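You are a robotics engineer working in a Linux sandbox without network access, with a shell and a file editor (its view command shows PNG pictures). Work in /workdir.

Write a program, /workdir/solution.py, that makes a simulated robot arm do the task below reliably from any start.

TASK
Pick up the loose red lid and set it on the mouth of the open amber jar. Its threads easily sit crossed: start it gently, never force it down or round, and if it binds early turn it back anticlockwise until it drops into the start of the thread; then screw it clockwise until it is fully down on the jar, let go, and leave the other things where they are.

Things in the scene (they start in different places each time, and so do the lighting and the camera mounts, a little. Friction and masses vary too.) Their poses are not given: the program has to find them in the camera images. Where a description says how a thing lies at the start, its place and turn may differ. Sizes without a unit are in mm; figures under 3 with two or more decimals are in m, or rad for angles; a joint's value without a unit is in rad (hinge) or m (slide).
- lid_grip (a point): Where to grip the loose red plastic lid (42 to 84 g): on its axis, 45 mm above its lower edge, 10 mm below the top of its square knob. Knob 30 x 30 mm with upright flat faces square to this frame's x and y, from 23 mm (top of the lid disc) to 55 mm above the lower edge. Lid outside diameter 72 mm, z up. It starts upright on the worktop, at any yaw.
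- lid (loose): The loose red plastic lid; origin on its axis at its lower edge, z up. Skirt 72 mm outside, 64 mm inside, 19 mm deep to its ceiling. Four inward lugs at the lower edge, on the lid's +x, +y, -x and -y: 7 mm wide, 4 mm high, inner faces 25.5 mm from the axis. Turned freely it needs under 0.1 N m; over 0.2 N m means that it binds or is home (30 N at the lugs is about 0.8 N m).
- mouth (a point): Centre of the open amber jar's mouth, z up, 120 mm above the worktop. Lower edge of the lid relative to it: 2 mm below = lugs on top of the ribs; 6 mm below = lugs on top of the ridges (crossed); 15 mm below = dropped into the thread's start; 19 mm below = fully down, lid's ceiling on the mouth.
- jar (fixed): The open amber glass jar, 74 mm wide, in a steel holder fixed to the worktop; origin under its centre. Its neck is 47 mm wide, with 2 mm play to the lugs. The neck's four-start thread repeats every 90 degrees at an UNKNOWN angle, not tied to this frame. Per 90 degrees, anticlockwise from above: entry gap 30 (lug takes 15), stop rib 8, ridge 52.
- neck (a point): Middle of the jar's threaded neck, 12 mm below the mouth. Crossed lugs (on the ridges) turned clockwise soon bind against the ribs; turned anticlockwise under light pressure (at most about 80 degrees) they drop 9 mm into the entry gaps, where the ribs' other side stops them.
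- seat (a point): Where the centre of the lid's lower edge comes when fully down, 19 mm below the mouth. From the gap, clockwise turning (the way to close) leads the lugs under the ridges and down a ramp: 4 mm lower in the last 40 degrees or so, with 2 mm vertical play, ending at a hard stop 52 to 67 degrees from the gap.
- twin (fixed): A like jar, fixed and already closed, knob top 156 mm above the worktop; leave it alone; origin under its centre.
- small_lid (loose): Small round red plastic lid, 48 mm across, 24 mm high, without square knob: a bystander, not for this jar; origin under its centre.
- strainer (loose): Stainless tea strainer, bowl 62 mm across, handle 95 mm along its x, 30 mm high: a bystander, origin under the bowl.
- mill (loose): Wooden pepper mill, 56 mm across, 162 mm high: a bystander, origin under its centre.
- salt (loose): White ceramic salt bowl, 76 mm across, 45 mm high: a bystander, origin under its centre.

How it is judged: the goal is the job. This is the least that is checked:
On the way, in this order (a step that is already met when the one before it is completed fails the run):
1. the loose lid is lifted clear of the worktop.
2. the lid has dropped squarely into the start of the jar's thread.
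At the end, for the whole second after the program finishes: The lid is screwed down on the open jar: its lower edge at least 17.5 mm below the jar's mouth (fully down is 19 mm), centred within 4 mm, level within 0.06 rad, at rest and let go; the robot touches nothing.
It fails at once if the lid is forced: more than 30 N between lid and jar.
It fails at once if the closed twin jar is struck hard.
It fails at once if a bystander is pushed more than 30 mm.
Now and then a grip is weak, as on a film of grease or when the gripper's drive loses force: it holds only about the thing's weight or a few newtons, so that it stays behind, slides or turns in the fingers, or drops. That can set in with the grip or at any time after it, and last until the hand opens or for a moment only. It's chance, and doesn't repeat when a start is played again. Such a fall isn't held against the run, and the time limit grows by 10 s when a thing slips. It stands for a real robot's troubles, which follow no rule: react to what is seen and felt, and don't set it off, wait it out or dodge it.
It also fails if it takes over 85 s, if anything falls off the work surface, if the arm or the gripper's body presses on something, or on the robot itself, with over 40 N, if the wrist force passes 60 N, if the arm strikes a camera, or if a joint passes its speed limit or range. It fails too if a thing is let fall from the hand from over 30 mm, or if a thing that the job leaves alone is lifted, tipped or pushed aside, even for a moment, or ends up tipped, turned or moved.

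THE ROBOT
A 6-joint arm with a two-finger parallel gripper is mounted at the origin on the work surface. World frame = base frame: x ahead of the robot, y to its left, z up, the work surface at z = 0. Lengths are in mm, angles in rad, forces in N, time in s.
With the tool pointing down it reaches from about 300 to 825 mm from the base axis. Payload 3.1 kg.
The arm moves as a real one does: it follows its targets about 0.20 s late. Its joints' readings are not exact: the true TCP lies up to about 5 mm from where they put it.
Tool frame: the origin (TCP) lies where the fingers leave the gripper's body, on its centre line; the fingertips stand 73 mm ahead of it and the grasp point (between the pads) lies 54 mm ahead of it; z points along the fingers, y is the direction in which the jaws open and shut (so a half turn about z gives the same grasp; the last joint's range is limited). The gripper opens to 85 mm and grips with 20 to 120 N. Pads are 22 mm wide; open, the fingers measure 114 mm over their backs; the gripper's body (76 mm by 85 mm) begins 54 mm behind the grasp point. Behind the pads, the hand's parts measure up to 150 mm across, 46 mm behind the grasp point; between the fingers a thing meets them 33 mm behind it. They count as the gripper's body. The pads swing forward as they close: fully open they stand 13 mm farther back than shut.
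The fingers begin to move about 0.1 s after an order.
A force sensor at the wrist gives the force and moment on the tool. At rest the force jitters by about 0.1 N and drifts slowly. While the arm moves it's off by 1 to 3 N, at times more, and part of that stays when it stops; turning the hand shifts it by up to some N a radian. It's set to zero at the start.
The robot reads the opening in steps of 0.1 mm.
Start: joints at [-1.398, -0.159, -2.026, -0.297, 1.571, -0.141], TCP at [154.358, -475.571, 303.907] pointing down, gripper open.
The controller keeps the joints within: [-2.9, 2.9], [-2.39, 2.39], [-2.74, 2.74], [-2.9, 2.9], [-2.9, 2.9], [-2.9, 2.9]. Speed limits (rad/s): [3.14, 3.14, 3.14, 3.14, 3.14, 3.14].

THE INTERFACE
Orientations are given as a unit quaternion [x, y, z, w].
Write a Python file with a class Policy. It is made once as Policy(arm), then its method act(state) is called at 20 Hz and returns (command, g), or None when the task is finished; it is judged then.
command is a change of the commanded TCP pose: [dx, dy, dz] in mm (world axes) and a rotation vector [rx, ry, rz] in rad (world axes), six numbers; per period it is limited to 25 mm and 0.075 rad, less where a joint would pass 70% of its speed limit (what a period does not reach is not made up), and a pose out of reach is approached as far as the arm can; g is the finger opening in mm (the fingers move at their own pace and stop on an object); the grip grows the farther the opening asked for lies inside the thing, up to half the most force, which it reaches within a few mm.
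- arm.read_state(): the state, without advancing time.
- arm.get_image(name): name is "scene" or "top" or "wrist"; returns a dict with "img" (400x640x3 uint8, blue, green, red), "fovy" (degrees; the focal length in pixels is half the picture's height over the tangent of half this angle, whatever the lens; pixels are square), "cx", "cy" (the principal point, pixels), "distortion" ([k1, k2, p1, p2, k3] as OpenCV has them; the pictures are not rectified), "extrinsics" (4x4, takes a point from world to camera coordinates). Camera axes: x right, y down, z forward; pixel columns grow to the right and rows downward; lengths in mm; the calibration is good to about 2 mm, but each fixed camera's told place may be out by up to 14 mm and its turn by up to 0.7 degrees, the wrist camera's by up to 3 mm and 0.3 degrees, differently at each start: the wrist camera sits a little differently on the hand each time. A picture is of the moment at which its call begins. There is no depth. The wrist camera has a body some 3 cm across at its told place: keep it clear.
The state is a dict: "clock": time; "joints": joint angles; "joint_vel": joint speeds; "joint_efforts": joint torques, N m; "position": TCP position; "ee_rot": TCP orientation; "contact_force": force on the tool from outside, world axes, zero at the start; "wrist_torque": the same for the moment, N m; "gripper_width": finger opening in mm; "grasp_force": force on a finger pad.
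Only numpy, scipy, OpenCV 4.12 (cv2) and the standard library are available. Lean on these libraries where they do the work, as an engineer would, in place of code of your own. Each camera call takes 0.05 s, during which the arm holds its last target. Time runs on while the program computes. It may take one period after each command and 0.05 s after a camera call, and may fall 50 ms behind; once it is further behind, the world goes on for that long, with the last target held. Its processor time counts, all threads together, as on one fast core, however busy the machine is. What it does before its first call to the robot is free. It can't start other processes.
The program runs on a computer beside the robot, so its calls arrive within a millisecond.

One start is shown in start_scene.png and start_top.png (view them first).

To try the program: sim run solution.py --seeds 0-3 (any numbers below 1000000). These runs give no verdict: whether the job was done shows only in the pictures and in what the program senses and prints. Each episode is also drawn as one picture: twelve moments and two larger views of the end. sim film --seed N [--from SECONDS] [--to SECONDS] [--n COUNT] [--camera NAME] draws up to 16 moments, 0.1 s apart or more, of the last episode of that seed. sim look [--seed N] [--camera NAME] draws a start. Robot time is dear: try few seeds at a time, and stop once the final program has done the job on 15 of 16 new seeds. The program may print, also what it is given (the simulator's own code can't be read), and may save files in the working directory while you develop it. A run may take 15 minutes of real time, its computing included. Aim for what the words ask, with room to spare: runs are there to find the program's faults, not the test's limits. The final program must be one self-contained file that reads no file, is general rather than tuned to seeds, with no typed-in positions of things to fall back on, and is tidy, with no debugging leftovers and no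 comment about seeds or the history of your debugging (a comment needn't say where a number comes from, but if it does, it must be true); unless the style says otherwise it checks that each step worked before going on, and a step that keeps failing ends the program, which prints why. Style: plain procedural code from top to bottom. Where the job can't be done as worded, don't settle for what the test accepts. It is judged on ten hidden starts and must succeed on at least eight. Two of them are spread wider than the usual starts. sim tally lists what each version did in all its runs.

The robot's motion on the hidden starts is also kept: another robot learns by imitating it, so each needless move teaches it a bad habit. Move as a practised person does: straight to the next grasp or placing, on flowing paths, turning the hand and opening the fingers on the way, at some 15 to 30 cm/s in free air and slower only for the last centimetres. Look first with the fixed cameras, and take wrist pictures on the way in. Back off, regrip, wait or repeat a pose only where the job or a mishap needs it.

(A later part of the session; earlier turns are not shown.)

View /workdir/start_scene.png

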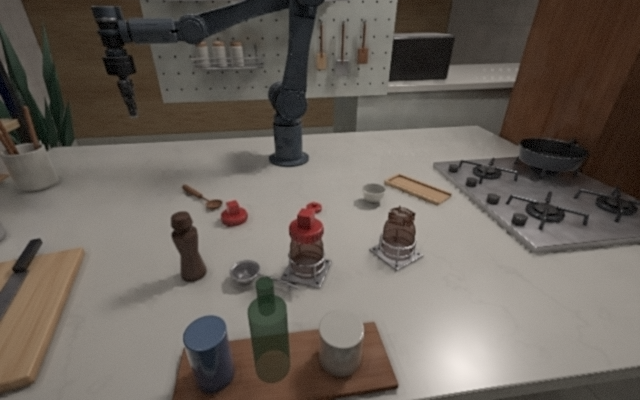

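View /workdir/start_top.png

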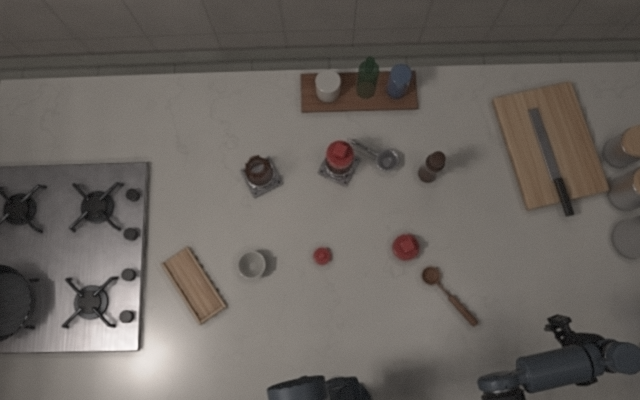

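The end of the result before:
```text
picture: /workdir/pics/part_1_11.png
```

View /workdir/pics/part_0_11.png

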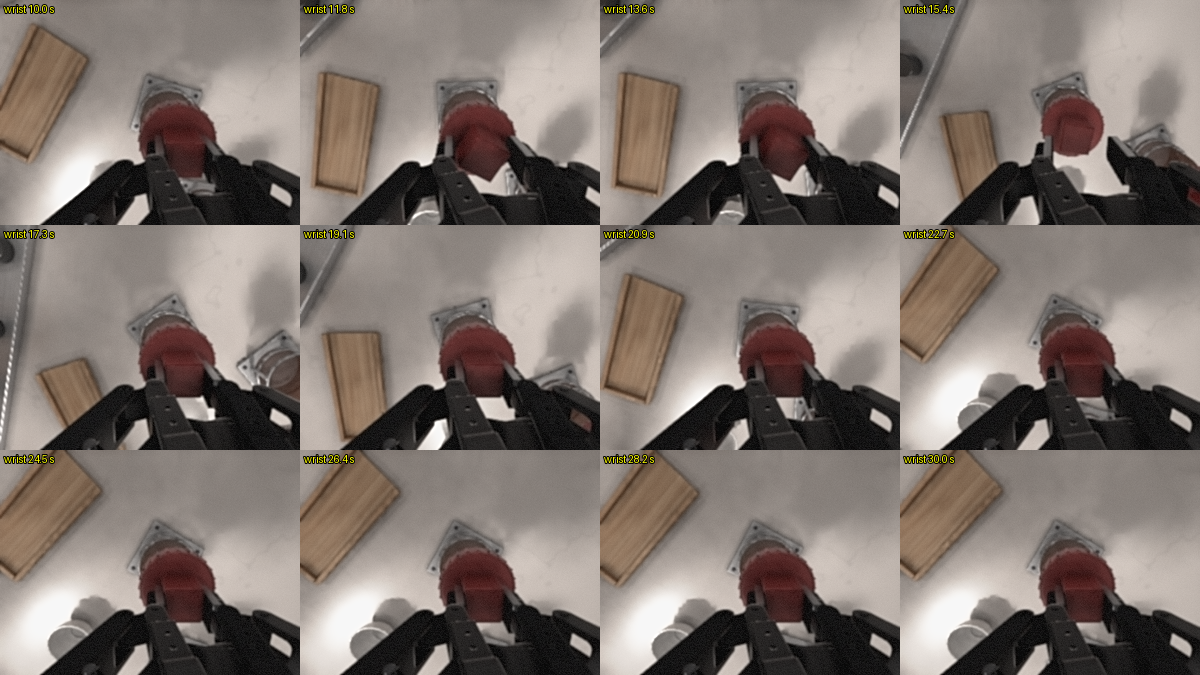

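```bash
cd /workdir && cat -n solution.py | sed -n 1,440p
```

```bash
cd /workdir && cat -n solution.py | sed -n 440,900p
```

```bash
cd /workdir && cat dbg.py injA.py lg.py; sim tally; ls
```

```text
     1	"""Pick up the loose red lid and screw it on to the open amber jar.
     2	
     3	The fixed cameras give rough places, the wrist camera refines them on the way
     4	in, and the thread is found by feel. Every step that moves the arm is a
     5	generator that yields one command per control period; `job` at the bottom
     6	runs the steps in order. Lengths are in mm, angles in rad, forces in N.
     7	"""
     8	from types import SimpleNamespace
     9	
    10	import cv2
    11	import numpy as np
    12	from scipy.spatial.transform import Rotation
    13	
    14	cv2.setNumThreads(1)
    15	
    16	# The robot.
    17	PERIOD = 0.05
    18	START_POS = np.array([154.358, -475.571, 303.907])
    19	START_YAW = -1.257
    20	OPEN, SHUT = 46.0, 24.0         # finger openings asked for, around the 30 mm knob
    21	HANG = 101.5                    # TCP above the lid's lower edge when gripping
    22	TRAVEL_Z = 255.0                # TCP height at which the fingertips clear everything
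    23	
    24	# The things. Outlines are (height, radius) pairs; depths are below the mouth.
    25	MOUTH_Z = 120.0
    26	GAP_DEPTH, HOME_DEPTH = 15.0, 19.0
    27	DISC_Z, DISC_RADIUS = 17.0, 35.2    # the lid's shoulder, as it shows in the wrist pictures
    28	KNOB_BACK = -11.2                   # likewise the x of the knob's far top edge
    29	LID_OUTLINE = [(0, 36), (23, 36), (23, 18), (55, 18)]
    30	TWIN_OUTLINE = [(z + MOUTH_Z - HOME_DEPTH, r) for z, r in LID_OUTLINE]
    31	JAR_OUTLINE = [(35, 37), (85, 37), (100, 27), (120, 26)]
    32	MILL_OUTLINE = [(0, 28), (70, 20), (115, 26), (135, 20), (162, 20)]
    33	
    34	# Work in contact. The wrist is stiff in turn, so hard stops are only met at CREEP.
    35	SINK_SPEED = 12.0
    36	SEARCH_RATE, SCREW_RATE, CREEP = np.radians([25.0, 35.0, 5.0])
    37	FREE_TURN = np.radians(48.0)    # safely short of the earliest hard stop after the gap
    38	BIND_TORQUE, HOME_TORQUE = 0.22, 0.15
    39	FORCE_LIMIT = 18.0
    40	QUARTER = np.pi / 2
    41	TRIES = 5
    42	
    43	
    44	class Failure(Exception):
    45	    """The job can't be finished."""
    46	
    47	
    48	class Mishap(Exception):
    49	    """The lid has to be found and gripped afresh."""
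    50	
    51	
    52	# ---------------------------------------------------------------- geometry
    53	
    54	def unit(angle):
    55	    return np.array([np.cos(angle), np.sin(angle)])
    56	
    57	
    58	def bearing(vector):
    59	    return np.arctan2(vector[1], vector[0])
    60	
    61	
    62	def wrap(angle, period=2 * np.pi):
    63	    return (angle + period / 2) % period - period / 2
    64	
    65	
    66	def turned(xy, angle):
    67	    return xy[0] * unit(angle) + xy[1] * unit(angle + QUARTER)
    68	
    69	
    70	def distance(a, b):
    71	    return np.linalg.norm(a[:2] - b[:2])
    72	
    73	
    74	def circle(centre, radius, count=72):
    75	    angles = np.arange(count) * 2 * np.pi / count
    76	    return np.asarray(centre, float) + radius * np.c_[np.cos(angles), np.sin(angles), 0 * angles]
    77	
    78	
    79	RING = circle((0, 0, 0), 1.0)
    80	
    81	
    82	def hand_pose(state):
    83	    """Pose of the hand frame: the tool frame turned over, so that its z points up."""
    84	    pose = np.eye(4)
    85	    pose[:3, :3] = Rotation.from_quat(state["ee_rot"]).as_matrix() * [1, -1, -1]
    86	    pose[:3, 3] = state["position"]
    87	    return pose
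    88	
    89	
    90	# ---------------------------------------------------------------- cameras
    91	
    92	def snap(arm, name):
    93	    shot = arm.get_image(name)
    94	    focal = 0.5 * shot["img"].shape[0] / np.tan(np.radians(shot["fovy"]) / 2)
    95	    return SimpleNamespace(
    96	        img=cv2.GaussianBlur(shot["img"], (0, 0), 0.8).astype(np.float32),
    97	        lens=np.array([[focal, 0, shot["cx"]], [0, focal, shot["cy"]], [0, 0, 1]]),
    98	        distortion=np.asarray(shot["distortion"], float),
    99	        pose=np.linalg.inv(shot["extrinsics"]))
   100	
   101	
   102	def project(shot, points):
   103	    """Pixels of points (of any array shape); the lenses distort by k1 only."""
   104	    local = (points - shot.pose[:3, 3]) @ shot.pose[:3, :3]
   105	    flat = local[..., :2] / np.maximum(local[..., 2:], 1.0)
   106	    spread = np.minimum((flat ** 2).sum(-1, keepdims=True), 4.0)
   107	    return flat * (1 + shot.distortion[0] * spread) * shot.lens[0, 0] + shot.lens[:2, 2]
   108	
   109	
   110	def on_plane(shot, pixel, z):
   111	    """The xy at height z that is seen at a pixel."""
   112	    flat = cv2.undistortPoints(np.reshape(pixel, (1, 1, 2)).astype(float), shot.lens, shot.distortion)
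   113	    ray = shot.pose[:3, :3] @ np.r_[flat.ravel(), 1.0]
   114	    eye = shot.pose[:3, 3]
   115	    return (eye + ray * (z - eye[2]) / ray[2])[:2]
   116	
   117	
   118	def sample(image, pixels):
   119	    return cv2.remap(image, pixels.astype(np.float32), None, cv2.INTER_LINEAR, borderMode=cv2.BORDER_REPLICATE)
   120	
   121	
   122	def balanced(shot, region):
   123	    """Blue, green and red, scaled so that the worktop that fills the region is 1."""
   124	    white = np.median(shot.img[region][::6, ::6].reshape(-1, 3), axis=0)
   125	    return [plane / level for plane, level in zip(cv2.split(shot.img), white)]
   126	
   127	
   128	def fixed_view(arm, name):
   129	    """A fixed camera's picture, with maps (0 to 1) of how red and how brown it is."""
   130	    shot = snap(arm, name)
   131	    b, g, r = (cv2.log(plane + 0.03) for plane in balanced(shot, np.s_[130:330, 120:520]))
   132	    red = np.clip((r - g - 1.2 * np.maximum(g - b, 0) - 0.15) / 0.15, 0, 1)
   133	    brown = np.clip((r - g - 0.03) / 0.09, 0, 1) * (1 - red) * np.clip(-g / 0.5, 0, 1)
   134	    shot.maps = {"red": red, "brown": brown}
   135	    return shot
   136	
   137	
   138	def wrist_view(bot):
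   139	    """A wrist picture, with maps of its redness and of its amber tint."""
   140	    shot = snap(bot.arm, "wrist")
   141	    shot.pose = shot.pose @ bot.mount_error
   142	    _, g, r = balanced(shot, np.s_[:230])
   143	    shot.red = r - g
   144	    shot.amber = np.clip(shot.red / (g + 0.05), 0, 0.5)
   145	    return shot
   146	
   147	
   148	# ---------------------------------------------------------------- finding things
   149	
   150	def match_outline(shot, colour, xy, outline, slack, hollow=False):
   151	    """Correlation of an upright thing's silhouette with a colour map, and its best shift in pixels."""
   152	    rings = [project(shot, circle((*xy, z), r, 24)) for z, r in outline]
   153	    corner = np.floor(np.min(rings, axis=(0, 1))).astype(int) - 5
   154	    size = np.ceil(np.max(rings, axis=(0, 1))).astype(int) + 6 - corner
   155	    parts = [(np.r_[lower, upper], 1.0) for lower, upper in zip(rings, rings[1:])]
   156	    if hollow:
   157	        parts.append((project(shot, circle((*xy, outline[-1][0] - 10), 14, 24)), 0.0))
   158	    template = np.zeros(size[::-1], np.float32)
   159	    for pixels, value in parts:
   160	        hull = cv2.convexHull(((pixels - corner) * 16).astype(np.int32))
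   161	        cv2.fillConvexPoly(template, hull, value, cv2.LINE_8, 4)
   162	    window = cv2.getRectSubPix(shot.maps[colour], (size + 2 * slack).tolist(), (corner + (size - 1) / 2).tolist())
   163	    if window.max() < 0.3:
   164	        return 0.0, np.zeros(2)
   165	    scores = cv2.matchTemplate(window, cv2.GaussianBlur(template, (0, 0), 1.0), cv2.TM_CCOEFF_NORMED)
   166	    _, score, _, at = cv2.minMaxLoc(scores)
   167	    return score, np.array(at) - slack
   168	
   169	
   170	def find_roughly(top, side, colour, outline, taken=(), hollow=False, least=0.5):
   171	    """The xy at which both fixed cameras best show the outline, away from things already found."""
   172	    blobs = cv2.GaussianBlur(top.maps[colour], (0, 0), 6)
   173	    rows, columns = np.nonzero((blobs == cv2.dilate(blobs, np.ones((15, 15)))) & (blobs > 0.1))
   174	    z = (outline[0][0] + outline[-1][0]) / 2
   175	    best, best_score = None, 0.0
   176	    for pixel in np.c_[columns, rows]:
   177	        xy = on_plane(top, pixel, z)
   178	        if xy[0] < 100 or not 250 < np.linalg.norm(xy) < 880 or any(distance(xy, t) < 55 for t in taken):
   179	            continue
   180	        from_above, shift = match_outline(top, colour, xy, outline, 8, hollow)
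   181	        if from_above > least:
   182	            xy = on_plane(top, pixel + shift, z)
   183	            score = 1.5 * from_above + match_outline(side, colour, xy, outline, 10)[0]
   184	            if score > best_score:
   185	                best, best_score = xy, score
   186	    return best
   187	
   188	
   189	def survey(arm):
   190	    """Rough places of the lid, the jar and the tall things, from the fixed cameras."""
   191	    top, side = fixed_view(arm, "top"), fixed_view(arm, "scene")
   192	    twin = find_roughly(top, side, "red", TWIN_OUTLINE, least=0.72)
   193	    if twin is None:
   194	        raise Failure("the closed jar is not to be seen, so the loose lid can't be told from its lid")
   195	    lid = find_roughly(top, side, "red", LID_OUTLINE, [twin], least=0.72)
   196	    jar = find_roughly(top, side, "brown", JAR_OUTLINE, [twin], hollow=True)
   197	    if lid is None or jar is None:
   198	        raise Failure("the fixed cameras don't show the " + ("loose lid" if lid is None else "open jar"))
   199	    mill = find_roughly(top, side, "brown", MILL_OUTLINE, [twin, jar, lid])
   200	    return SimpleNamespace(lid=np.r_[lid, 0.0], jar=jar, twin=twin, mill=mill, gap_yaw=None)
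   201	
   202	
   203	def tall_things(scene):
   204	    """(xy, radius, height) of all that the hand and the lid must keep clear of."""
   205	    things = [(scene.jar, 37, MOUTH_Z), (scene.twin, 37, 156), (scene.mill, 28, 162)]
   206	    return [thing for thing in things if thing[0] is not None]
   207	
   208	
   209	def find_ring(shot, image, centre, reach, inside, outside):
   210	    """Where, on the level of `centre`, the image is brighter in one band of radii than in another."""
   211	    half = int((reach + 46) / 2)
   212	    grid = 2.0 * np.dstack(np.meshgrid(*[np.arange(-half, half + 1)] * 2, [0]))
   213	    radii = np.linalg.norm(grid[half - 23:half + 24, half - 23:half + 24], axis=-1)
   214	    bands = [(low <= radii) & (radii <= high) for low, high in (inside, outside)]
   215	    template = (bands[0] / bands[0].sum() - bands[1] / bands[1].sum()).astype(np.float32)
   216	    scores = cv2.matchTemplate(sample(image, project(shot, centre + grid)), template, cv2.TM_CCORR)
   217	    _, _, _, (column, row) = cv2.minMaxLoc(scores)
   218	    return centre + grid[row + 23, column + 23]
   219	
   220	
   221	def fit_edges(shot, image, model, guess, spread, reaches, least_fall=0.04):
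   222	    """Shift a model until its outline lies where the image falls off along the outline's normals.
   223	
   224	    `model` maps a position to points and normals, and `spread` is how far the
   225	    guess may be out. Returns the position and the share of points that agree.
   226	    """
   227	    position = np.array(guess, float)
   228	    prior = 1 / np.square(np.array(spread, float))
   229	    for reach in reaches:
   230	        points, outward = model(position)
   231	        pixels = project(shot, points)
   232	        normals = project(shot, points + outward) - pixels
   233	        normals /= np.linalg.norm(normals, axis=1, keepdims=True)
   234	        steps = np.arange(-reach - 1, reach + 1.01, 0.5)
   235	        profiles = sample(image, pixels[:, None] + steps[:, None] * normals[:, None])
   236	        fall = profiles[:, :-4] - profiles[:, 4:]
   237	        peak = fall[:, 1:-1].argmax(1) + 1
   238	        a, b, c = (fall[np.arange(len(fall)), peak + k] for k in (-1, 0, 1))
   239	        offsets = steps[peak + 2] + 0.25 * np.clip((c - a) / np.maximum(2 * b - a - c, 1e-6), -1, 1)
   240	        seen = (b > least_fall) & (b >= np.maximum(a, c))
   241	        slopes = np.stack([((project(shot, points + axis) - pixels) * normals).sum(1) for axis in np.eye(3)], 1)
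   242	        shift = np.zeros(3)
   243	        for scale in np.geomspace(reach, 0.8, 8):
   244	            weights = seen / (1 + ((offsets - slopes @ shift) / scale) ** 2) ** 2
   245	            shift = np.linalg.solve(slopes.T * weights @ slopes + np.diag(prior),
   246	                                    slopes.T @ (weights * offsets) + prior * (guess - position))
   247	        position += shift
   248	    return position, np.mean(seen & (np.abs(offsets - slopes @ shift) < 1.3))
   249	
   250	
   251	def calibrate_wrist(bot):
   252	    """Correct the wrist camera's told place by where it sees the edges of the open pads."""
   253	    hand = hand_pose(bot.arm.read_state())
   254	    shot = snap(bot.arm, "wrist")
   255	    shot.pose = np.linalg.inv(hand) @ shot.pose
   256	    half = bot.state["gripper_width"] / 2
   257	    inner = [((x, side * half, -60), (0, side, 0)) for side in (-1, 1) for x in np.linspace(-4, 4, 8)]
   258	    front = [((9.2, -half - y, -60), (-1, 0, 0)) for y in np.linspace(1.5, 3, 8)]
   259	    shift = np.zeros(3)
   260	    for edges, spread in ((inner, (0.01, 10, 2)), (front, (10, 0.01, 0.01)), (inner + front, (2, 2, 2))):
   261	        points, normals = np.array(edges, float).transpose(1, 0, 2)
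   262	        shift, agreement = fit_edges(shot, shot.img[..., 1], lambda p: (p + points, normals),
   263	                                     shift, spread, (12, 3) if max(spread) > 2 else (3,), 8)
   264	    bot.mount_error = np.eye(4)
   265	    if agreement > 0.6 and np.linalg.norm(shift) < 5:
   266	        bot.mount_error[:3, 3] = -shift @ shot.pose[:3, :3]
   267	    bot.mount = shot.pose @ bot.mount_error
   268	
   269	
   270	def see_lid(shot, guess, reach, height_spread=2.0):
   271	    """Origin of an upright lid within `reach` of the guess, or None."""
   272	    up = np.array([0, 0, DISC_Z])
   273	    centre = find_ring(shot, np.clip(shot.amber - 0.2, 0, 0.15), guess + up, reach, (22, 33), (38, 46))
   274	    centre, agreement = fit_edges(shot, shot.red, lambda p: (p + DISC_RADIUS * RING, RING),
   275	                                  centre, (10, 10, height_spread), (8, 4, 3))
   276	    return centre - up if agreement > 0.55 else None
   277	
   278	
   279	def see_knob_yaw(shot, lid):
   280	    """The yaw, modulo a quarter turn, at which the knob's top square lies on the strongest edges."""
   281	    normals = circle((0, 0, 0), 1.0, 180)[:, None, None]
   282	    along = np.cross([0, 0, 1], normals)
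   283	    points = (lid + [0, 0, 55] + normals * np.arange(12, 17.1, 0.5)[:, None, None]
   284	              + along * np.linspace(-12, 12, 12)[:, None])
   285	    grey = shot.img[..., 1] + shot.img[..., 2]
   286	    profiles = sample(grey, project(shot, points).reshape(180, -1, 2)).reshape(points.shape[:3]).mean(2)
   287	    scores = np.sqrt(np.abs(profiles[:, 3:] - profiles[:, :-3]).max(1)).reshape(4, -1).sum(0)
   288	    scores += 0.7 * (np.roll(scores, 1) + np.roll(scores, -1))
   289	    return scores.argmax() * 2 * np.pi / 180
   290	
   291	
   292	def see_jar(shot, guess):
   293	    """Axis of the open jar, seen from nearly above as an amber ring, or None."""
   294	    eye = shot.pose[:3, 3]
   295	
   296	    def ring_edges(mouth):
   297	        # The clear opening is what the neck's top and its foot both leave free.
   298	        top, foot = mouth + 22.7 * RING, mouth + 22.7 * RING - [0, 0, 30]
   299	        through = eye + (top - eye) * (eye[2] - foot[0, 2]) / (eye[2] - mouth[2])
   300	        clear = np.linalg.norm((through - mouth)[:, :2], axis=1, keepdims=True) < 22.7
   301	        shoulder = mouth + 33.9 * RING - [0, 0, 40]
   302	        return np.r_[np.where(clear, top, foot), shoulder], np.r_[-RING, RING]
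   303	
   304	    centre = find_ring(shot, np.minimum(shot.amber, 0.2), np.r_[guess, MOUTH_Z - 25], 30, (22, 30), (0, 18))
   305	    mouth, agreement = fit_edges(shot, shot.amber, ring_edges, np.r_[centre[:2], MOUTH_Z], (10, 10, 2), (6, 4, 3))
   306	    return mouth[:2] if agreement > 0.55 else None
   307	
   308	
   309	def see_knob_level(bot, shot):
   310	    """Height of the lid in the hand frame if it were on the hand's axis, or None.
   311	
   312	    It is read from the knob's far top edge, which shows between the fingers.
   313	    """
   314	    in_hand = SimpleNamespace(**{**vars(shot), "pose": bot.mount})
   315	    edge = np.array([(KNOB_BACK, y, 55.0) for y in np.linspace(-9, 3, 19)])
   316	    outward = np.tile([-1.0, 0, 0], (len(edge), 1))
   317	    position, agreement = fit_edges(in_hand, np.minimum(shot.amber, 0.3), lambda p: (p + edge, outward),
   318	                                    (0, 0, -HANG - 5), (0.01, 0.01, 30), (26, 8, 3))
   319	    return position[2] if agreement > 0.8 else None
   320	
   321	
   322	def take_hold(bot, lid):
   323	    """Note where in the hand the lid lies that has just been gripped at a known place."""
   324	    ahead, _, height, _ = np.linalg.inv(hand_pose(bot.state)) @ np.r_[lid, 1]
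   325	    level = see_knob_level(bot, wrist_view(bot))
   326	    if level is not None:
   327	        # The camera looks at the knob's edge aslant, so a lid that lies ahead seems to hang lower.
   328	        slant = (bot.mount[0, 3] - KNOB_BACK) / (bot.mount[2, 3] - height - 55)
   329	        ahead += np.clip(0.5 * ((height - level) * slant - ahead), -2, 2)
   330	    bot.hold = SimpleNamespace(ahead=ahead, hang=-height, first_hang=-height, first_level=level,
   331	                               weak_for=0, was_weak=False, regrips=0)
   332	
   333	
   334	def note_slide(bot, shot):
   335	    """Allow for it if the picture shows that the lid has slid up or down in the fingers."""
   336	    hold = bot.hold
   337	    level = see_knob_level(bot, shot)
   338	    if level is None:
   339	        return
   340	    if hold.first_level is None:
   341	        hold.first_level = level
   342	    slide = level - hold.first_level
   343	    hold.hang = hold.first_hang - (slide if hold.was_weak or abs(slide) > 2.5 else 0.0)
   344	
   345	
   346	# ---------------------------------------------------------------- moving
   347	
   348	def command(bot, step=(0, 0, 0), turn=0.0):
   349	    """One period's command, kept within the controller's limits and added to the commanded pose."""
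   350	    step = np.asarray(step, float) * min(1.0, 24.9 / max(np.linalg.norm(step), 1e-9))
   351	    turn = np.clip(turn, -0.0749, 0.0749)
   352	    bot.pos = bot.pos + step
   353	    bot.yaw += turn
   354	    bot.speed = np.r_[step, turn] / bot.elapsed
   355	    return np.r_[step, 0, 0, turn], bot.opening
   356	
   357	
   358	def approach(gap, speed, top_speed, braking, dt):
   359	    """Next speed on a smooth run that ends after `gap`."""
   360	    length = np.linalg.norm(gap)
   361	    wanted = gap / max(length, 1e-9) * min(top_speed, np.sqrt(2 * braking * length), length / dt)
   362	    change = wanted - speed
   363	    return speed + change * min(1.0, 2 * braking * dt / max(np.linalg.norm(change), 1e-9))
   364	
   365	
   366	def steer(bot, xy, z, yaw, across=280.0, upright=220.0):
   367	    """One period towards a pose; level travel, height and turn each run their own course."""
   368	    dt = bot.elapsed
   369	    level = approach(xy[:2] - bot.pos[:2], bot.speed[:2], across, 450, dt)
   370	    rise = approach(z - bot.pos[2], bot.speed[2], upright, 500, dt)
   371	    spin = approach(yaw - bot.yaw, bot.speed[3], 1.3, 3, dt)
   372	    return command(bot, np.r_[level, rise] * dt, spin * dt)
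   373	
   374	
   375	def move(bot, xy, z, yaw, within=6.0):
   376	    """Go to a pose and wait until the arm is there."""
   377	    goal = np.r_[xy[:2], z]
   378	    deadline = bot.state["clock"] + 6
   379	    while np.linalg.norm(bot.state["position"] - goal) > within or abs(yaw - bot.yaw) > 0.01:
   380	        if bot.state["clock"] > deadline:
   381	            raise Failure("the arm can't reach " + str(np.round(goal)))
   382	        yield steer(bot, xy, z, yaw)
   383	
   384	
   385	def eye_position(bot):
   386	    return (hand_pose(bot.state) @ bot.mount)[:3, 3]
   387	
   388	
   389	def hand_yaw(bot):
   390	    return bot.yaw + wrap(bearing(hand_pose(bot.state)[:, 0]) - bot.yaw)
   391	
   392	
   393	def lid_position(bot):
   394	    return (hand_pose(bot.state) @ [bot.hold.ahead, 0, -bot.hold.hang, 1])[:3]
   395	
   396	
   397	def lid_depth(bot):
   398	    return bot.worktop + MOUTH_Z - lid_position(bot)[2]
   399	
   400	
   401	def wrench(bot):
   402	    return np.r_[bot.state["contact_force"], bot.state["wrist_torque"][2]]
   403	
   404	
   405	def check_held(bot):
   406	    """Raise if the lid is lost, and count the periods for which the grip has been weak."""
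   407	    if bot.state["gripper_width"] < 26.5:
   408	        raise Mishap("the lid has left the fingers")
   409	    weak = bot.state["grasp_force"] < 40 or bot.state["gripper_width"] > 31.5
   410	    bot.hold.weak_for = bot.hold.weak_for + 1 if weak else 0
   411	    bot.hold.was_weak |= weak
   412	
   413	
   414	def watch_grip(bot):
   415	    """In free air: check the grip, and see how far the lid has slid during and after a weak spell."""
   416	    weak_before = bot.hold.weak_for
   417	    check_held(bot)
   418	    if weak_before and bot.hold.weak_for % 4 == 0:
   419	        note_slide(bot, wrist_view(bot))
   420	
   421	
   422	def close_fingers(bot, xy, z, yaw):
   423	    """Close the fingers smoothly at a pose; True once they hold the knob squarely and firmly."""
   424	    for _ in range(14):
   425	        bot.opening = max(SHUT, bot.opening - 4)
   426	        yield steer(bot, xy, z, yaw)
   427	        if bot.state["grasp_force"] > 45 and abs(bot.state["gripper_width"] - 29.5) < 1.5:
   428	            bot.opening = SHUT
   429	            return True
   430	    return False
   431	
   432	
   433	def let_go(bot):
   434	    """Brake, open the fingers and wait until they are off the knob."""
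   435	    bot.opening = OPEN
   436	    rest = bot.pos + 0.15 * bot.speed[:3]
   437	    yaw = bot.yaw
   438	    for _ in range(12):
   439	        yield steer(bot, rest, rest[2], yaw)
   440	        if bot.state["gripper_width"] > OPEN - 10:
```

```text
   440	        if bot.state["gripper_width"] > OPEN - 10:
   441	            return
   442	
   443	
   444	# ---------------------------------------------------------------- fetching the lid
   445	
   446	def on_jar(scene):
   447	    return scene.lid[2] > MOUTH_Z / 2
   448	
   449	
   450	def placing_yaw(bot, scene):
   451	    """A yaw at which the camera passes over the jar on the way in, with wrist range left for the thread."""
   452	    radial = bearing(scene.jar)
   453	    yaw = bot.yaw if on_jar(scene) else bearing(scene.jar - scene.lid[:2]) - bearing(bot.mount[:2, 3])
   454	    return radial + np.clip(wrap(yaw - radial), -1.3, 1.0)
   455	
   456	
   457	def grasp_cost(bot, scene, yaw, handy_yaw):
   458	    """How bad a grasp at this yaw is: much turning, little wrist range, or little room for the hand."""
   459	    lid = scene.lid[:2]
   460	    wrist = yaw - bearing(lid)
   461	    cost = abs(yaw - handy_yaw)
   462	    if on_jar(scene):
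   463	        # A lid that sits askew is squared up by jaws that close along its lean.
   464	        lean = lid - scene.jar
   465	        cost += 0.6 * max(0.0, abs(lean @ unit(yaw)) - 3)
   466	        in_thread = scene.lid[2] < MOUTH_Z - GAP_DEPTH + 3
   467	        return cost + 20 * (not -1.5 < wrist < (2.6 if in_thread else 1.3))
   468	    cost += 20 * (abs(wrist) > 2.2)
   469	    parts = [((0, 50), 22, 70), ((0, -50), 22, 70), (bot.mount[:2, 3], 28, 135)]  # place, radius, lowest point
   470	    for xy, radius, height in tall_things(scene):
   471	        for place, size, lowest in parts:
   472	            if height > lowest:
   473	                room = distance(lid + turned(place, yaw), xy) - radius - size
   474	                cost += 0.12 * max(0.0, 25 - room)
   475	    return cost
   476	
   477	
   478	def reach_for_lid(bot, scene, reach, handy_yaw):
   479	    """Fly in over the lid until the wrist camera shows its place and yaw; None if it isn't there."""
   480	    from_afar = distance(bot.pos, scene.lid) > 150
   481	    yaw = bot.yaw
   482	    if from_afar:
   483	        yaws = np.arange(-3, 3, 0.15)
   484	        costs = np.convolve([grasp_cost(bot, scene, y, handy_yaw) for y in yaws], np.ones(7), "valid")
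   485	        yaw = yaws[3 + costs.argmin()]
   486	    height = max(TRAVEL_Z if distance(bot.pos, scene.lid) > 20 or reach > 50 else 0, scene.lid[2] + HANG + 85)
   487	    bot.opening = OPEN
   488	    looks = 0
   489	    deadline = bot.state["clock"] + 8
   490	    while looks < 4 and bot.state["clock"] < deadline:
   491	        away = distance(bot.pos, scene.lid)
   492	        clear = away < 20 or bot.pos[2] > height - 30
   493	        yield steer(bot, scene.lid if clear else bot.pos, height + 0.1 * away, yaw)
   494	        ahead, aside, up, _ = np.linalg.inv(hand_pose(bot.state)) @ np.r_[scene.lid, 1]
   495	        in_view = -10 < ahead < 110 and abs(aside) < 120 / (1 + looks) and -up > HANG + 70
   496	        if in_view and (from_afar or bot.state["position"][2] > height - 20 and away < 1):
   497	            shot = wrist_view(bot)
   498	            lid = see_lid(shot, scene.lid, reach, 8.0 if on_jar(scene) else 2.0)
   499	            if lid is not None and abs(lid[2] - scene.lid[2]) < (25 if on_jar(scene) else 10):
   500	                return lid, see_knob_yaw(shot, lid)
   501	            looks += 1
   502	            for _ in range(3):
   503	                yield steer(bot, scene.lid, height, yaw)
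   504	    return None
   505	
   506	
   507	def find_lid(bot, scene, reach, handy_yaw):
   508	    """Look for the lid where it is thought to be, then farther afield; returns its place and yaw."""
   509	    sighting = yield from reach_for_lid(bot, scene, reach, handy_yaw)
   510	    if sighting is None and on_jar(scene):
   511	        scene.lid[2] = bot.worktop
   512	        sighting = yield from reach_for_lid(bot, scene, 130, handy_yaw)
   513	    if sighting is None:
   514	        yield from move(bot, bot.pos, max(bot.pos[2], TRAVEL_Z), bot.yaw)
   515	        yield from move(bot, START_POS, START_POS[2], START_YAW)
   516	        scene.lid = survey(bot.arm).lid
   517	        sighting = yield from reach_for_lid(bot, scene, 40, handy_yaw)
   518	    if sighting is None:
   519	        raise Failure("the wrist camera finds no upright lid")
   520	    return sighting
   521	
   522	
   523	def grip_place(scene, yaw):
   524	    """Where to aim the hand: a little short, as it tends to settle ahead of its target."""
   525	    return scene.lid[:2] - unit(yaw)
   526	
   527	
   528	def descend_on_knob(bot, scene, knob_yaw, handy_yaw):
   529	    """Bring the open fingers down round the knob, refining its place on the way; returns the hand's yaw."""
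   530	    options = wrap(knob_yaw, QUARTER) + QUARTER * np.arange(-2, 3)
   531	    yaw = min(options, key=lambda option: grasp_cost(bot, scene, option, handy_yaw))
   532	    grip_z = scene.lid[2] + HANG
   533	    if abs(yaw - bot.yaw) > 0.45 or distance(bot.pos, scene.lid) > 20:
   534	        while distance(bot.pos, scene.lid) > 70 or abs(yaw - bot.yaw) > 0.45 or bot.pos[2] < TRAVEL_Z - 10:
   535	            clear = bot.pos[2] > TRAVEL_Z - 30
   536	            yield steer(bot, scene.lid if clear else bot.pos, max(TRAVEL_Z, grip_z + 70), yaw if clear else bot.yaw)
   537	
   538	    refined = False
   539	    deadline = bot.state["clock"] + 5
   540	    while np.linalg.norm(bot.state["position"] - np.r_[grip_place(scene, yaw), grip_z]) > 4:
   541	        if bot.state["contact_force"][2] > 9 or bot.state["clock"] > deadline:
   542	            yield command(bot, (0, 0, 25))
   543	            raise Mishap("the fingers can't get round the knob")
   544	        left = max(bot.pos[2] - grip_z, 0)
   545	        z = grip_z if refined else grip_z + 35
   546	        yield steer(bot, grip_place(scene, yaw), z, yaw, upright=min(220, 60 + 4 * left))
   547	        if not refined and bot.state["position"][2] < grip_z + 130:
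   548	            shot = wrist_view(bot)
   549	            lid = see_lid(shot, scene.lid, 20)
   550	            if lid is None:
   551	                raise Mishap("the lid has gone out of sight")
   552	            scene.lid = lid
   553	            grip_z = lid[2] + HANG
   554	            correction = wrap(see_knob_yaw(shot, lid) - yaw, QUARTER)
   555	            yaw += correction if abs(correction) < 0.3 else 0
   556	            refined = True
   557	    return yaw
   558	
   559	
   560	def grip_knob(bot, scene, yaw):
   561	    """Grip the knob, once more if the grip is weak; returns the sensor's reading from before."""
   562	    untouched = wrench(bot)
   563	    for _ in range(2):
   564	        if (yield from close_fingers(bot, grip_place(scene, yaw), scene.lid[2] + HANG, yaw)):
   565	            take_hold(bot, scene.lid)
   566	            return untouched
   567	        yield from let_go(bot)
   568	    raise Mishap("the grip on the knob is not firm")
   569	
   570	
   571	# ---------------------------------------------------------------- carrying it to the jar
   572	
   573	def carry_height(bot, scene, route):
   574	    """TCP height at which the lid clears all tall things along a route through some points."""
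   575	    path = np.concatenate([np.linspace(a[:2], b[:2], 30) for a, b in zip(route, route[1:])])
   576	    near = [height for xy, radius, height in tall_things(scene)
   577	            if np.linalg.norm(path - xy, axis=1).min() < radius + 36 + 20]
   578	    return max(near) + 30 + bot.hold.hang
   579	
   580	
   581	def carry_lid(bot, scene, yaw):
   582	    """Lift the lid and take it to where the wrist camera is about to pass over the jar."""
   583	    start = bot.pos.copy()
   584	    lookout = scene.jar - turned(bot.mount[:2, 3], yaw)
   585	    z = carry_height(bot, scene, [start, lookout, scene.jar])
   586	    leave_at = max([40] + [height + 10 - 0.7 * max(0.0, distance(start, xy) - radius - 60)
   587	                           for xy, radius, height in tall_things(scene)])
   588	    while bot.pos[2] < min(leave_at + bot.hold.hang, z - 15):
   589	        watch_grip(bot)
   590	        yield steer(bot, start, z, bot.yaw)
   591	    while distance(bot.pos, lookout) > 25 or abs(yaw - bot.yaw) > 0.15:
   592	        watch_grip(bot)
   593	        yield steer(bot, lookout, carry_height(bot, scene, [bot.pos, lookout, scene.jar]), yaw)
   594	
   595	
   596	def measure_jar(bot, scene, yaw):
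   597	    """Go on towards the jar's axis, and measure it as the camera passes above it."""
   598	    shots = []
   599	    nearest = np.inf
   600	    deadline = bot.state["clock"] + 3
   601	    while len(shots) < 2 and bot.state["clock"] < deadline:
   602	        watch_grip(bot)
   603	        yield steer(bot, scene.jar, carry_height(bot, scene, [bot.pos, scene.jar]) - 5, yaw, 140, 80)
   604	        off = distance(eye_position(bot), scene.jar)
   605	        if off < 14 or nearest < min(off, 45):
   606	            shot = wrist_view(bot)
   607	            shots.append((shot, see_jar(shot, scene.jar)))
   608	        nearest = min(nearest, off)
   609	
   610	    for _ in range(3):
   611	        seen = [(jar, distance(shot.pose[:3, 3], jar)) for shot, jar in shots if jar is not None]
   612	        if seen:
   613	            places, offsets = zip(*seen)
   614	            scene.jar = np.average(places, axis=0, weights=1 / (np.square(offsets) + 60))
   615	            if min(offsets) < 22:
   616	                note_slide(bot, shots[-1][0])
   617	                return
   618	        yield from move(bot, scene.jar - turned(bot.mount[:2, 3], yaw), bot.pos[2], yaw)
   619	        watch_grip(bot)
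   620	        shot = wrist_view(bot)
   621	        shots = [(shot, see_jar(shot, scene.jar))]
   622	    raise Failure("the wrist camera can't make out the jar's mouth")
   623	
   624	
   625	def lower_to_mouth(bot, scene, yaw):
   626	    """Bring the lid down on the jar's axis to just above the mouth, slowing to the sinking speed."""
   627	    readings = [wrench(bot)]
   628	    watched = False
   629	    deadline = bot.state["clock"] + 6
   630	    while lid_depth(bot) < -3 and wrench(bot)[2] < np.median(readings, axis=0)[2] + 4:
   631	        watch_grip(bot)
   632	        if bot.state["clock"] > deadline:
   633	            raise Failure("the lid doesn't come down to the mouth")
   634	        readings.append(wrench(bot))
   635	        xy = scene.jar - bot.hold.ahead * unit(yaw)
   636	        touch_z = bot.worktop + MOUTH_Z + bot.hold.hang
   637	        off = distance(bot.pos, xy)
   638	        z = touch_z + (8 + 0.3 * off if off > 1 else -GAP_DEPTH)
   639	        yield steer(bot, xy, z, yaw, 140, SINK_SPEED + 5 * max(0.0, bot.pos[2] - touch_z - 4))
   640	        if not watched and lid_depth(bot) > -18:
   641	            note_slide(bot, wrist_view(bot))
   642	            watched = True
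   643	    tare(bot, np.median(readings[-6:], axis=0))
   644	
   645	
   646	# ---------------------------------------------------------------- the thread
   647	
   648	def tare(bot, reading):
   649	    """Zero the sensor. Its sideways offset turns with the hand, and was nil at the start."""
   650	    bot.zero = reading
   651	    bot.zero_turn = np.exp(1j * hand_yaw(bot))
   652	    swing = bot.zero_turn - np.exp(1j * START_YAW)
   653	    bot.turning_offset = complex(*reading[:2]) * swing.conjugate() / (abs(swing) ** 2 + 0.05)
   654	
   655	
   656	def feel(bot):
   657	    """Sideways force, upward force and anticlockwise torque of the jar on the lid."""
   658	    check_held(bot)
   659	    reading = wrench(bot) - bot.zero
   660	    offset = bot.turning_offset * (np.exp(1j * hand_yaw(bot)) - bot.zero_turn)
   661	    side = reading[:2] - [offset.real, offset.imag]
   662	    if np.linalg.norm(np.r_[side, reading[2]]) > FORCE_LIMIT:
   663	        raise Mishap("the lid is jammed")
   664	    return side, reading[2], reading[3]
   665	
   666	
   667	def comply(bot, side, down=0.0, rate=0.0):
   668	    """One period of sinking and of turning about the lid's axis, giving way to sideways force."""
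   669	    size = np.linalg.norm(side)
   670	    give = side / max(size, 1e-9) * min(0.6 * max(0.0, size - 1.5), 3.0)
   671	    swing = -bot.hold.ahead * rate * unit(bot.yaw + QUARTER)
   672	    return command(bot, np.r_[give + swing, -down] * PERIOD, rate * PERIOD)
   673	
   674	
   675	def ease(up):
   676	    """Speed at which to rise so that the pressure on the jar stays light."""
   677	    return 0.6 * max(0.0, up - 8.5)
   678	
   679	
   680	def stop_turning(bot, beyond):
   681	    """Cancel the turn that the arm has still to make, and end at `beyond` from where the hand is now."""
   682	    goal = hand_yaw(bot) + beyond
   683	    yield command(bot, turn=np.sign(goal - bot.yaw) if abs(goal - bot.yaw) > 0.01 else 0.0)
   684	    yield command(bot, turn=goal - bot.yaw)
   685	    bot.speed[:] = 0
   686	
   687	
   688	def mend_grip(bot):
   689	    """With the lid resting on the jar: open and close the fingers if the grip is still weak."""
   690	    check_held(bot)
   691	    while bot.hold.weak_for:
   692	        bot.hold.regrips += 1
   693	        if bot.hold.regrips > 4:
   694	            raise Mishap("the grip stays weak")
   695	        print("the grip is weak: taking the knob again")
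   696	        yield from let_go(bot)
   697	        note_slide(bot, wrist_view(bot))
   698	        z = bot.pos[2]
   699	        if abs(bot.hold.hang - HANG) > 4:
   700	            z = lid_position(bot)[2] + HANG
   701	            yield from move(bot, bot.pos, z, bot.yaw, within=2.5)
   702	        yield from close_fingers(bot, bot.pos, z, bot.yaw)
   703	        check_held(bot)
   704	    note_slide(bot, wrist_view(bot))
   705	
   706	
   707	def sink(bot):
   708	    """Lower the lid until it rests lightly on the jar, firmly gripped."""
   709	    side, up, _ = feel(bot)
   710	    pending = 0.0   # descent that is ordered but that the arm has still to make
   711	    while up < 2.0 + 0.3 * np.linalg.norm(side):
   712	        if lid_depth(bot) > HOME_DEPTH + 25:
   713	            raise Failure("the lid meets no jar")
   714	        speed = SINK_SPEED * (0.7 if GAP_DEPTH - 3 < lid_depth(bot) < GAP_DEPTH + 2 else 1.0)
   715	        yield comply(bot, side, down=speed)
   716	        pending = min(pending + speed * PERIOD, 0.18 * speed)
   717	        side, up, _ = feel(bot)
   718	    yield command(bot, (0, 0, pending))
   719	    bot.speed[:] = 0
   720	    yield from mend_grip(bot)
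   721	    yield command(bot)
   722	
   723	
   724	def turn_back(bot, rate, last_yaw):
   725	    """Turn anticlockwise under light pressure until the lugs lose their support or meet the ribs."""
   726	    pressure = 0.0
   727	    while bot.yaw < last_yaw:
   728	        side, up, torque = feel(bot)
   729	        pressure = max(up, 0.98 * pressure)
   730	        if torque < -HOME_TORQUE or bot.hold.weak_for:
   731	            yield from stop_turning(bot, np.radians(-3))
   732	            yield from mend_grip(bot)
   733	            return
   734	        if up < max(1.5, 0.3 * pressure):
   735	            yield from stop_turning(bot, min(np.radians(2), bot.yaw - hand_yaw(bot)))
   736	            return
   737	        yield comply(bot, side, down=-ease(up), rate=rate)
   738	
   739	
   740	def find_thread(bot):
   741	    """Set the lid down and, if it sits crossed, turn it back until it drops into the thread's start."""
   742	    last_yaw = min(bot.yaw + np.radians(100), bearing(bot.pos) + 2.8)
   743	    for _ in range(12):
   744	        yield from sink(bot)
   745	        if lid_depth(bot) > GAP_DEPTH - 2:
   746	            return
   747	        if bot.yaw >= last_yaw:
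   748	            break
   749	        # Below the level of the ridges, the ribs may be close ahead.
   750	        yield from turn_back(bot, SEARCH_RATE if lid_depth(bot) < 9.5 else CREEP, last_yaw)
   751	    raise Mishap("the lid doesn't drop into the thread")
   752	
   753	
   754	def screw_down(bot, gap_yaw):
   755	    """Turn clockwise, following the ramp, until the lid stops; True if it is then fully down."""
   756	    while gap_yaw - bot.yaw < np.radians(80):
   757	        side, up, torque = feel(bot)
   758	        if torque > (HOME_TORQUE if lid_depth(bot) > HOME_DEPTH - 1 else BIND_TORQUE):
   759	            yield from stop_turning(bot, np.radians(0.3))
   760	            note_slide(bot, wrist_view(bot))
   761	            return lid_depth(bot) > HOME_DEPTH - 2.5 and gap_yaw - bot.yaw > np.radians(42)
   762	        if bot.hold.weak_for:
   763	            yield from stop_turning(bot, np.radians(2))
   764	            yield from mend_grip(bot)
   765	            continue
   766	        rate = np.clip(CREEP + 4 * (FREE_TURN - (gap_yaw - bot.yaw)), CREEP, SCREW_RATE)
   767	        down = min(2.0 * max(0.0, 1.8 - up), 5.0) - ease(up)
   768	        yield comply(bot, side, down, -rate)
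   769	    raise Mishap("the knob turns in the fingers")
   770	
   771	
   772	def unscrew(bot, gap_yaw):
   773	    """Turn a lid that binds back to the thread's start, letting the ramp lift it."""
   774	    while bot.yaw < gap_yaw:
   775	        side, up, torque = feel(bot)
   776	        if torque < -BIND_TORQUE:
   777	            yield from stop_turning(bot, np.radians(-2))
   778	            return
   779	        rate = np.clip(3 * (gap_yaw - bot.yaw), CREEP, 0.5 * SEARCH_RATE)
   780	        yield comply(bot, side, -min(max(0.0, up - 5), 6.0), rate)
   781	
   782	
   783	def close_jar(bot, scene):
   784	    """From the lid held on or just over the neck to the lid screwed home."""
   785	    for _ in range(3):
   786	        if lid_depth(bot) < GAP_DEPTH - 2:
   787	            scene.gap_yaw = None
   788	        yield from find_thread(bot)
   789	        if scene.gap_yaw is None:
   790	            scene.gap_yaw = bot.yaw
   791	        # After a fresh grip on a half-closed lid, the hand may be whole quarter turns from where it was.
   792	        gap_yaw = bot.yaw + (scene.gap_yaw - bot.yaw + 0.25) % QUARTER - 0.25
   793	        if (yield from screw_down(bot, gap_yaw)):
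   794	            return
   795	        print("the lid binds early: turning it back")
   796	        yield from unscrew(bot, gap_yaw)
   797	    raise Failure("the lid keeps binding before it is down")
   798	
   799	
   800	def leave_lid(bot, scene):
   801	    """Let go, draw the fingers up off the knob, and check that the lid is seen down on the jar."""
   802	    yield from let_go(bot)
   803	    seat = np.r_[scene.jar, bot.worktop + MOUTH_Z - HOME_DEPTH]
   804	    yield from move(bot, bot.pos, seat[2] + HANG + 65, bot.yaw)
   805	    lid = see_lid(wrist_view(bot), seat, 6, 8.0)
   806	    if lid is not None and (distance(lid, seat) > 4 or lid[2] > seat[2] + 3.5):
   807	        raise Mishap("the lid is not fully down")
   808	
   809	
   810	# ---------------------------------------------------------------- the job
   811	
   812	def where_lid_went(bot, scene):
   813	    """After a mishap: update the lid's likely place, and say how far round it to search."""
   814	    if bot.hold is None:
   815	        return 40
   816	    lid = lid_position(bot)
   817	    if distance(lid, scene.jar) < 45 and lid[2] > MOUTH_Z / 2:
   818	        scene.lid = np.r_[scene.jar, MOUTH_Z - 10]
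   819	        return 30
   820	    if lid[2] < 70 and distance(lid, scene.lid) < 30:
   821	        return 40
   822	    scene.lid = np.r_[lid[:2], bot.worktop]
   823	    return 130
   824	
   825	
   826	def job(bot):
   827	    scene = survey(bot.arm)
   828	    calibrate_wrist(bot)
   829	    reach = 40
   830	    handy_yaw = 0.3 * START_YAW + 0.7 * placing_yaw(bot, scene)
   831	    for attempt in range(TRIES):
   832	        bot.hold = None
   833	        try:
   834	            lid, knob_yaw = yield from find_lid(bot, scene, reach, handy_yaw)
   835	            if attempt == 0:
   836	                # The top camera is out by much the same everywhere.
   837	                for xy, _, _ in tall_things(scene):
   838	                    xy += (lid - scene.lid)[:2]
   839	            scene.lid = lid
   840	            if on_jar(scene) and scene.gap_yaw is not None and lid[2] < bot.worktop + MOUTH_Z - HOME_DEPTH + 0.5:
   841	                break
   842	            yaw = yield from descend_on_knob(bot, scene, knob_yaw, handy_yaw)
   843	            if attempt == 0:
   844	                bot.worktop = scene.lid[2]
   845	            untouched = yield from grip_knob(bot, scene, yaw)
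   846	
   847	            if on_jar(scene) and lid_depth(bot) > 4 and distance(scene.lid, scene.jar) < 5:
   848	                tare(bot, untouched)
   849	            else:
   850	                yaw = placing_yaw(bot, scene)
   851	                yield from carry_lid(bot, scene, yaw)
   852	                yield from measure_jar(bot, scene, yaw)
   853	                yield from lower_to_mouth(bot, scene, yaw)
   854	            yield from close_jar(bot, scene)
   855	            yield from leave_lid(bot, scene)
   856	            break
   857	        except Mishap as mishap:
   858	            print("trying again:", mishap)
   859	            reach = where_lid_went(bot, scene)
   860	            yield from let_go(bot)
   861	            handy_yaw = bot.yaw
   862	    else:
   863	        raise Failure("the lid is still not on after %d tries" % TRIES)
   864	    print("done: the lid is screwed down")
   865	
   866	
   867	class Policy:
   868	    def __init__(self, arm):
   869	        self.bot = SimpleNamespace(arm=arm, state=None, elapsed=PERIOD, pos=START_POS.copy(), yaw=START_YAW,
   870	                                   speed=np.zeros(4), opening=85.0, worktop=0.0, hold=None)
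   871	        self.steps = job(self.bot)
   872	
   873	    def act(self, state):
   874	        if self.bot.state is not None:
   875	            self.bot.elapsed = np.clip(state["clock"] - self.bot.state["clock"], PERIOD, 1.7 * PERIOD)
   876	        self.bot.state = state
   877	        try:
   878	            return next(self.steps, None)
   879	        except Failure as failure:
   880	            print("giving up:", failure)
   881	            return None
```

```text

# ---- harness
import pickle as _p, os as _os, time as _t
_P=Policy;_EV=[];_SH=[]
def _wrap(n):
    f=globals()[n]
    def g(*a,**k):
        r=f(*a,**k);_EV.append((n,_B.state['clock'],r));return r
    globals()[n]=g
for _n in ('see_lid','see_jar','see_knob_yaw','see_knob_level','fit_edges'): _wrap(_n)
class _Arm:
    def __init__(s,a): s.a=a
    def read_state(s): return s.a.read_state()
    def get_image(s,n):
        r=s.a.get_image(n);_SH.append((n,_B.state,r));return r
def _stack(g):
    o=[]
    while g is not None: o.append(g.gi_code.co_name);g=g.gi_yieldfrom
    return o
class Policy(_P):
    def __init__(s,arm):
        global _B
        super().__init__(_Arm(arm));_B=s.bot;s.log=[];s.mem={}
    def act(s,st):
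        c=super().act(st);b=s.bot;stack=_stack(s.steps)
        f=None
        if hasattr(b,'zero') and b.hold:
            r=wrench(b)-b.zero;o=b.turning_offset*(np.exp(1j*hand_yaw(b))-b.zero_turn);f=r-[o.real,o.imag,0,0]
        s.log.append(dict(st=st,pos=b.pos.copy(),yaw=b.yaw,hy=hand_yaw(b),stack=stack,f=f,lid=lid_position(b) if b.hold else None))
        if c is None:
            k=len([f for f in _os.listdir('/workdir/data') if f.startswith('r_')])
            _p.dump((s.log,_SH,_EV),open(f'/workdir/data/r_{k}.pkl','wb'))
            L=[l for l in s.log if l['f'] is not None and 'close_jar' in l['stack']]
            if L:
                F=np.array([l['f'] for l in L]);sd=np.linalg.norm(F[:,:2],axis=1)
                print('r_%d side %.1f up %.1f..%.1f tq %.2f..%.2f sum %.1f depth %.1f'%(k,sd.max(),F[:,2].min(),F[:,2].max(),F[:,3].min(),F[:,3].max(),(sd+abs(F[:,2])+abs(F[:,3])/.027).max(),120+b.worktop-L[-1]['lid'][2]),'ahead %.1f top %.1f'%(b.hold.ahead if b.hold else 99,b.worktop),'final',[np.round(e[2],1) if e[2] is not None else None for e in _EV if e[0]=='see_lid'][-1])
            ph=[];
            for l in s.log:
                n=[x for x in l['stack'] if x not in('stop_turning','move','close_fingers')][-1]
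                if not ph or ph[-1][0]!=n: ph.append((n,l['st']['clock'],120-l['lid'][2] if l['lid'] is not None else 0,np.degrees(l['hy'])))
            print(' | '.join('%s %.1f d%.1f y%.0f'%((p[0][:9],)+p[1:]) for p in ph))
            return None
        return inject(s,c,stack,st) if 'inject' in globals() else c
def inject(s,c,stack,st):
    m=s.mem;b=s.bot
    if 'sc' not in m: m['sc']=s.steps.gi_frame.f_locals['scene']
    d=distance(st['position'],m['sc'].jar)
    if 't' not in m and b.hold is not None and TRIG(stack,d,b): m['t']=st['clock'];print('inject at',st['clock'],st['position'].round())
    if 't' in m and 'over' not in m:
        if c[1]>33 or st['clock']-m['t']>DUR: m['over']=1
        else: return c[0],G
    return c
import pickle,cv2,numpy as np,sys
np.set_printoptions(precision=2,suppress=True,linewidth=200,floatmode='fixed',sign=' ')
log,SH,EV=pickle.load(open(f'data/r_{sys.argv[1]}.pkl','rb'))
t0,t1,n=float(sys.argv[2]),float(sys.argv[3]),int(sys.argv[4])
J=[e[2] for e in EV if e[0]=='see_jar' and e[2] is not None];j=np.mean(J,0) if J else np.zeros(2)
for e in EV:
  if e[0]!='fit_edges' or len(sys.argv)>5: print(e)
for l in [l for l in log if t0<=l['st']['clock']<=t1][::n]:
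  st=l['st']
  print('%.2f'%st['clock'],l['stack'][-1][:9],'cmd',l['pos']-np.r_[j,0],'lid',None if l['lid'] is None else l['lid']-np.r_[j,120],'yaw %.1f %.1f'%(np.degrees(l['yaw']),np.degrees(l['hy'])),l['f'] if l['f'] is not None else st['contact_force'],'%.1f %.0f'%(st['gripper_width'],st['grasp_force']))
ims=[cv2.putText(r['img'].copy(),'%.2f'%st['clock'],(5,20),0,.7,(0,255,255),2) for n,st,r in SH[2:]][:18]; ims+=[ims[0]*0]*(-len(ims)%3)
cv2.imwrite('pics/z.png',np.vstack([np.hstack(ims[i:i+3]) for i in range(0,len(ims),3)]))
version 1, probe.py: 16 runs, on seeds 0-15; peak wrist force 0 N, highest fall 0 mm, largest shift of a thing to be left alone 0 mm
version 2, probe.py: 4 runs, on seeds 0-3; peak wrist force 4 N, highest fall 0 mm, largest shift of a thing to be left alone 0 mm
version 3, probe.py: 1 runs, on seeds 0; peak wrist force 10 N, highest fall 0 mm, largest shift of a thing to be left alone 0 mm
version 4, probe.py: 2 runs, on seeds 1-2; peak wrist force 12 N, highest fall 0 mm, largest shift of a thing to be left alone 0 mm
version 5, t.py: 3 runs, on seeds 3-5; peak wrist force 17 N, highest fall 0 mm, largest shift of a thing to be left alone 0 mm
version 6, t.py: 3 runs, on seeds 5-7; peak wrist force 19 N, highest fall 0 mm, largest shift of a thing to be left alone 0 mm
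version 7, t.py: 6 runs, on seeds 5-10; peak wrist force 12 N, highest fall 0 mm, largest shift of a thing to be left alone 0 mm
version 8, tA.py: 3 runs, on seeds 11-13; peak wrist force 14 N, highest fall 104 mm, largest shift of a thing to be left alone 2 mm
version 9, tB.py: 1 runs, on seeds 11; peak wrist force 14 N, highest fall 0 mm, largest shift of a thing to be left alone 0 mm
version 10, tC.py: 2 runs, on seeds 12-13; peak wrist force 21 N, highest fall 3 mm, largest shift of a thing to be left alone 0 mm
version 11, tD.py: 1 runs, on seeds 10; peak wrist force 8 N, highest fall 0 mm, largest shift of a thing to be left alone 0 mm
The program as it stands hasn't run.
c1.py
c2.py
data
dbg.py
inj1.py
injA.py
lg.py
mk.py
off.py
p2.py
p3.py
pics
probe.py
solution.py
start_scene.png
start_top.png
t.py
tA.py
tB.py
tC.py
tD.py
v.py
vis.py
```

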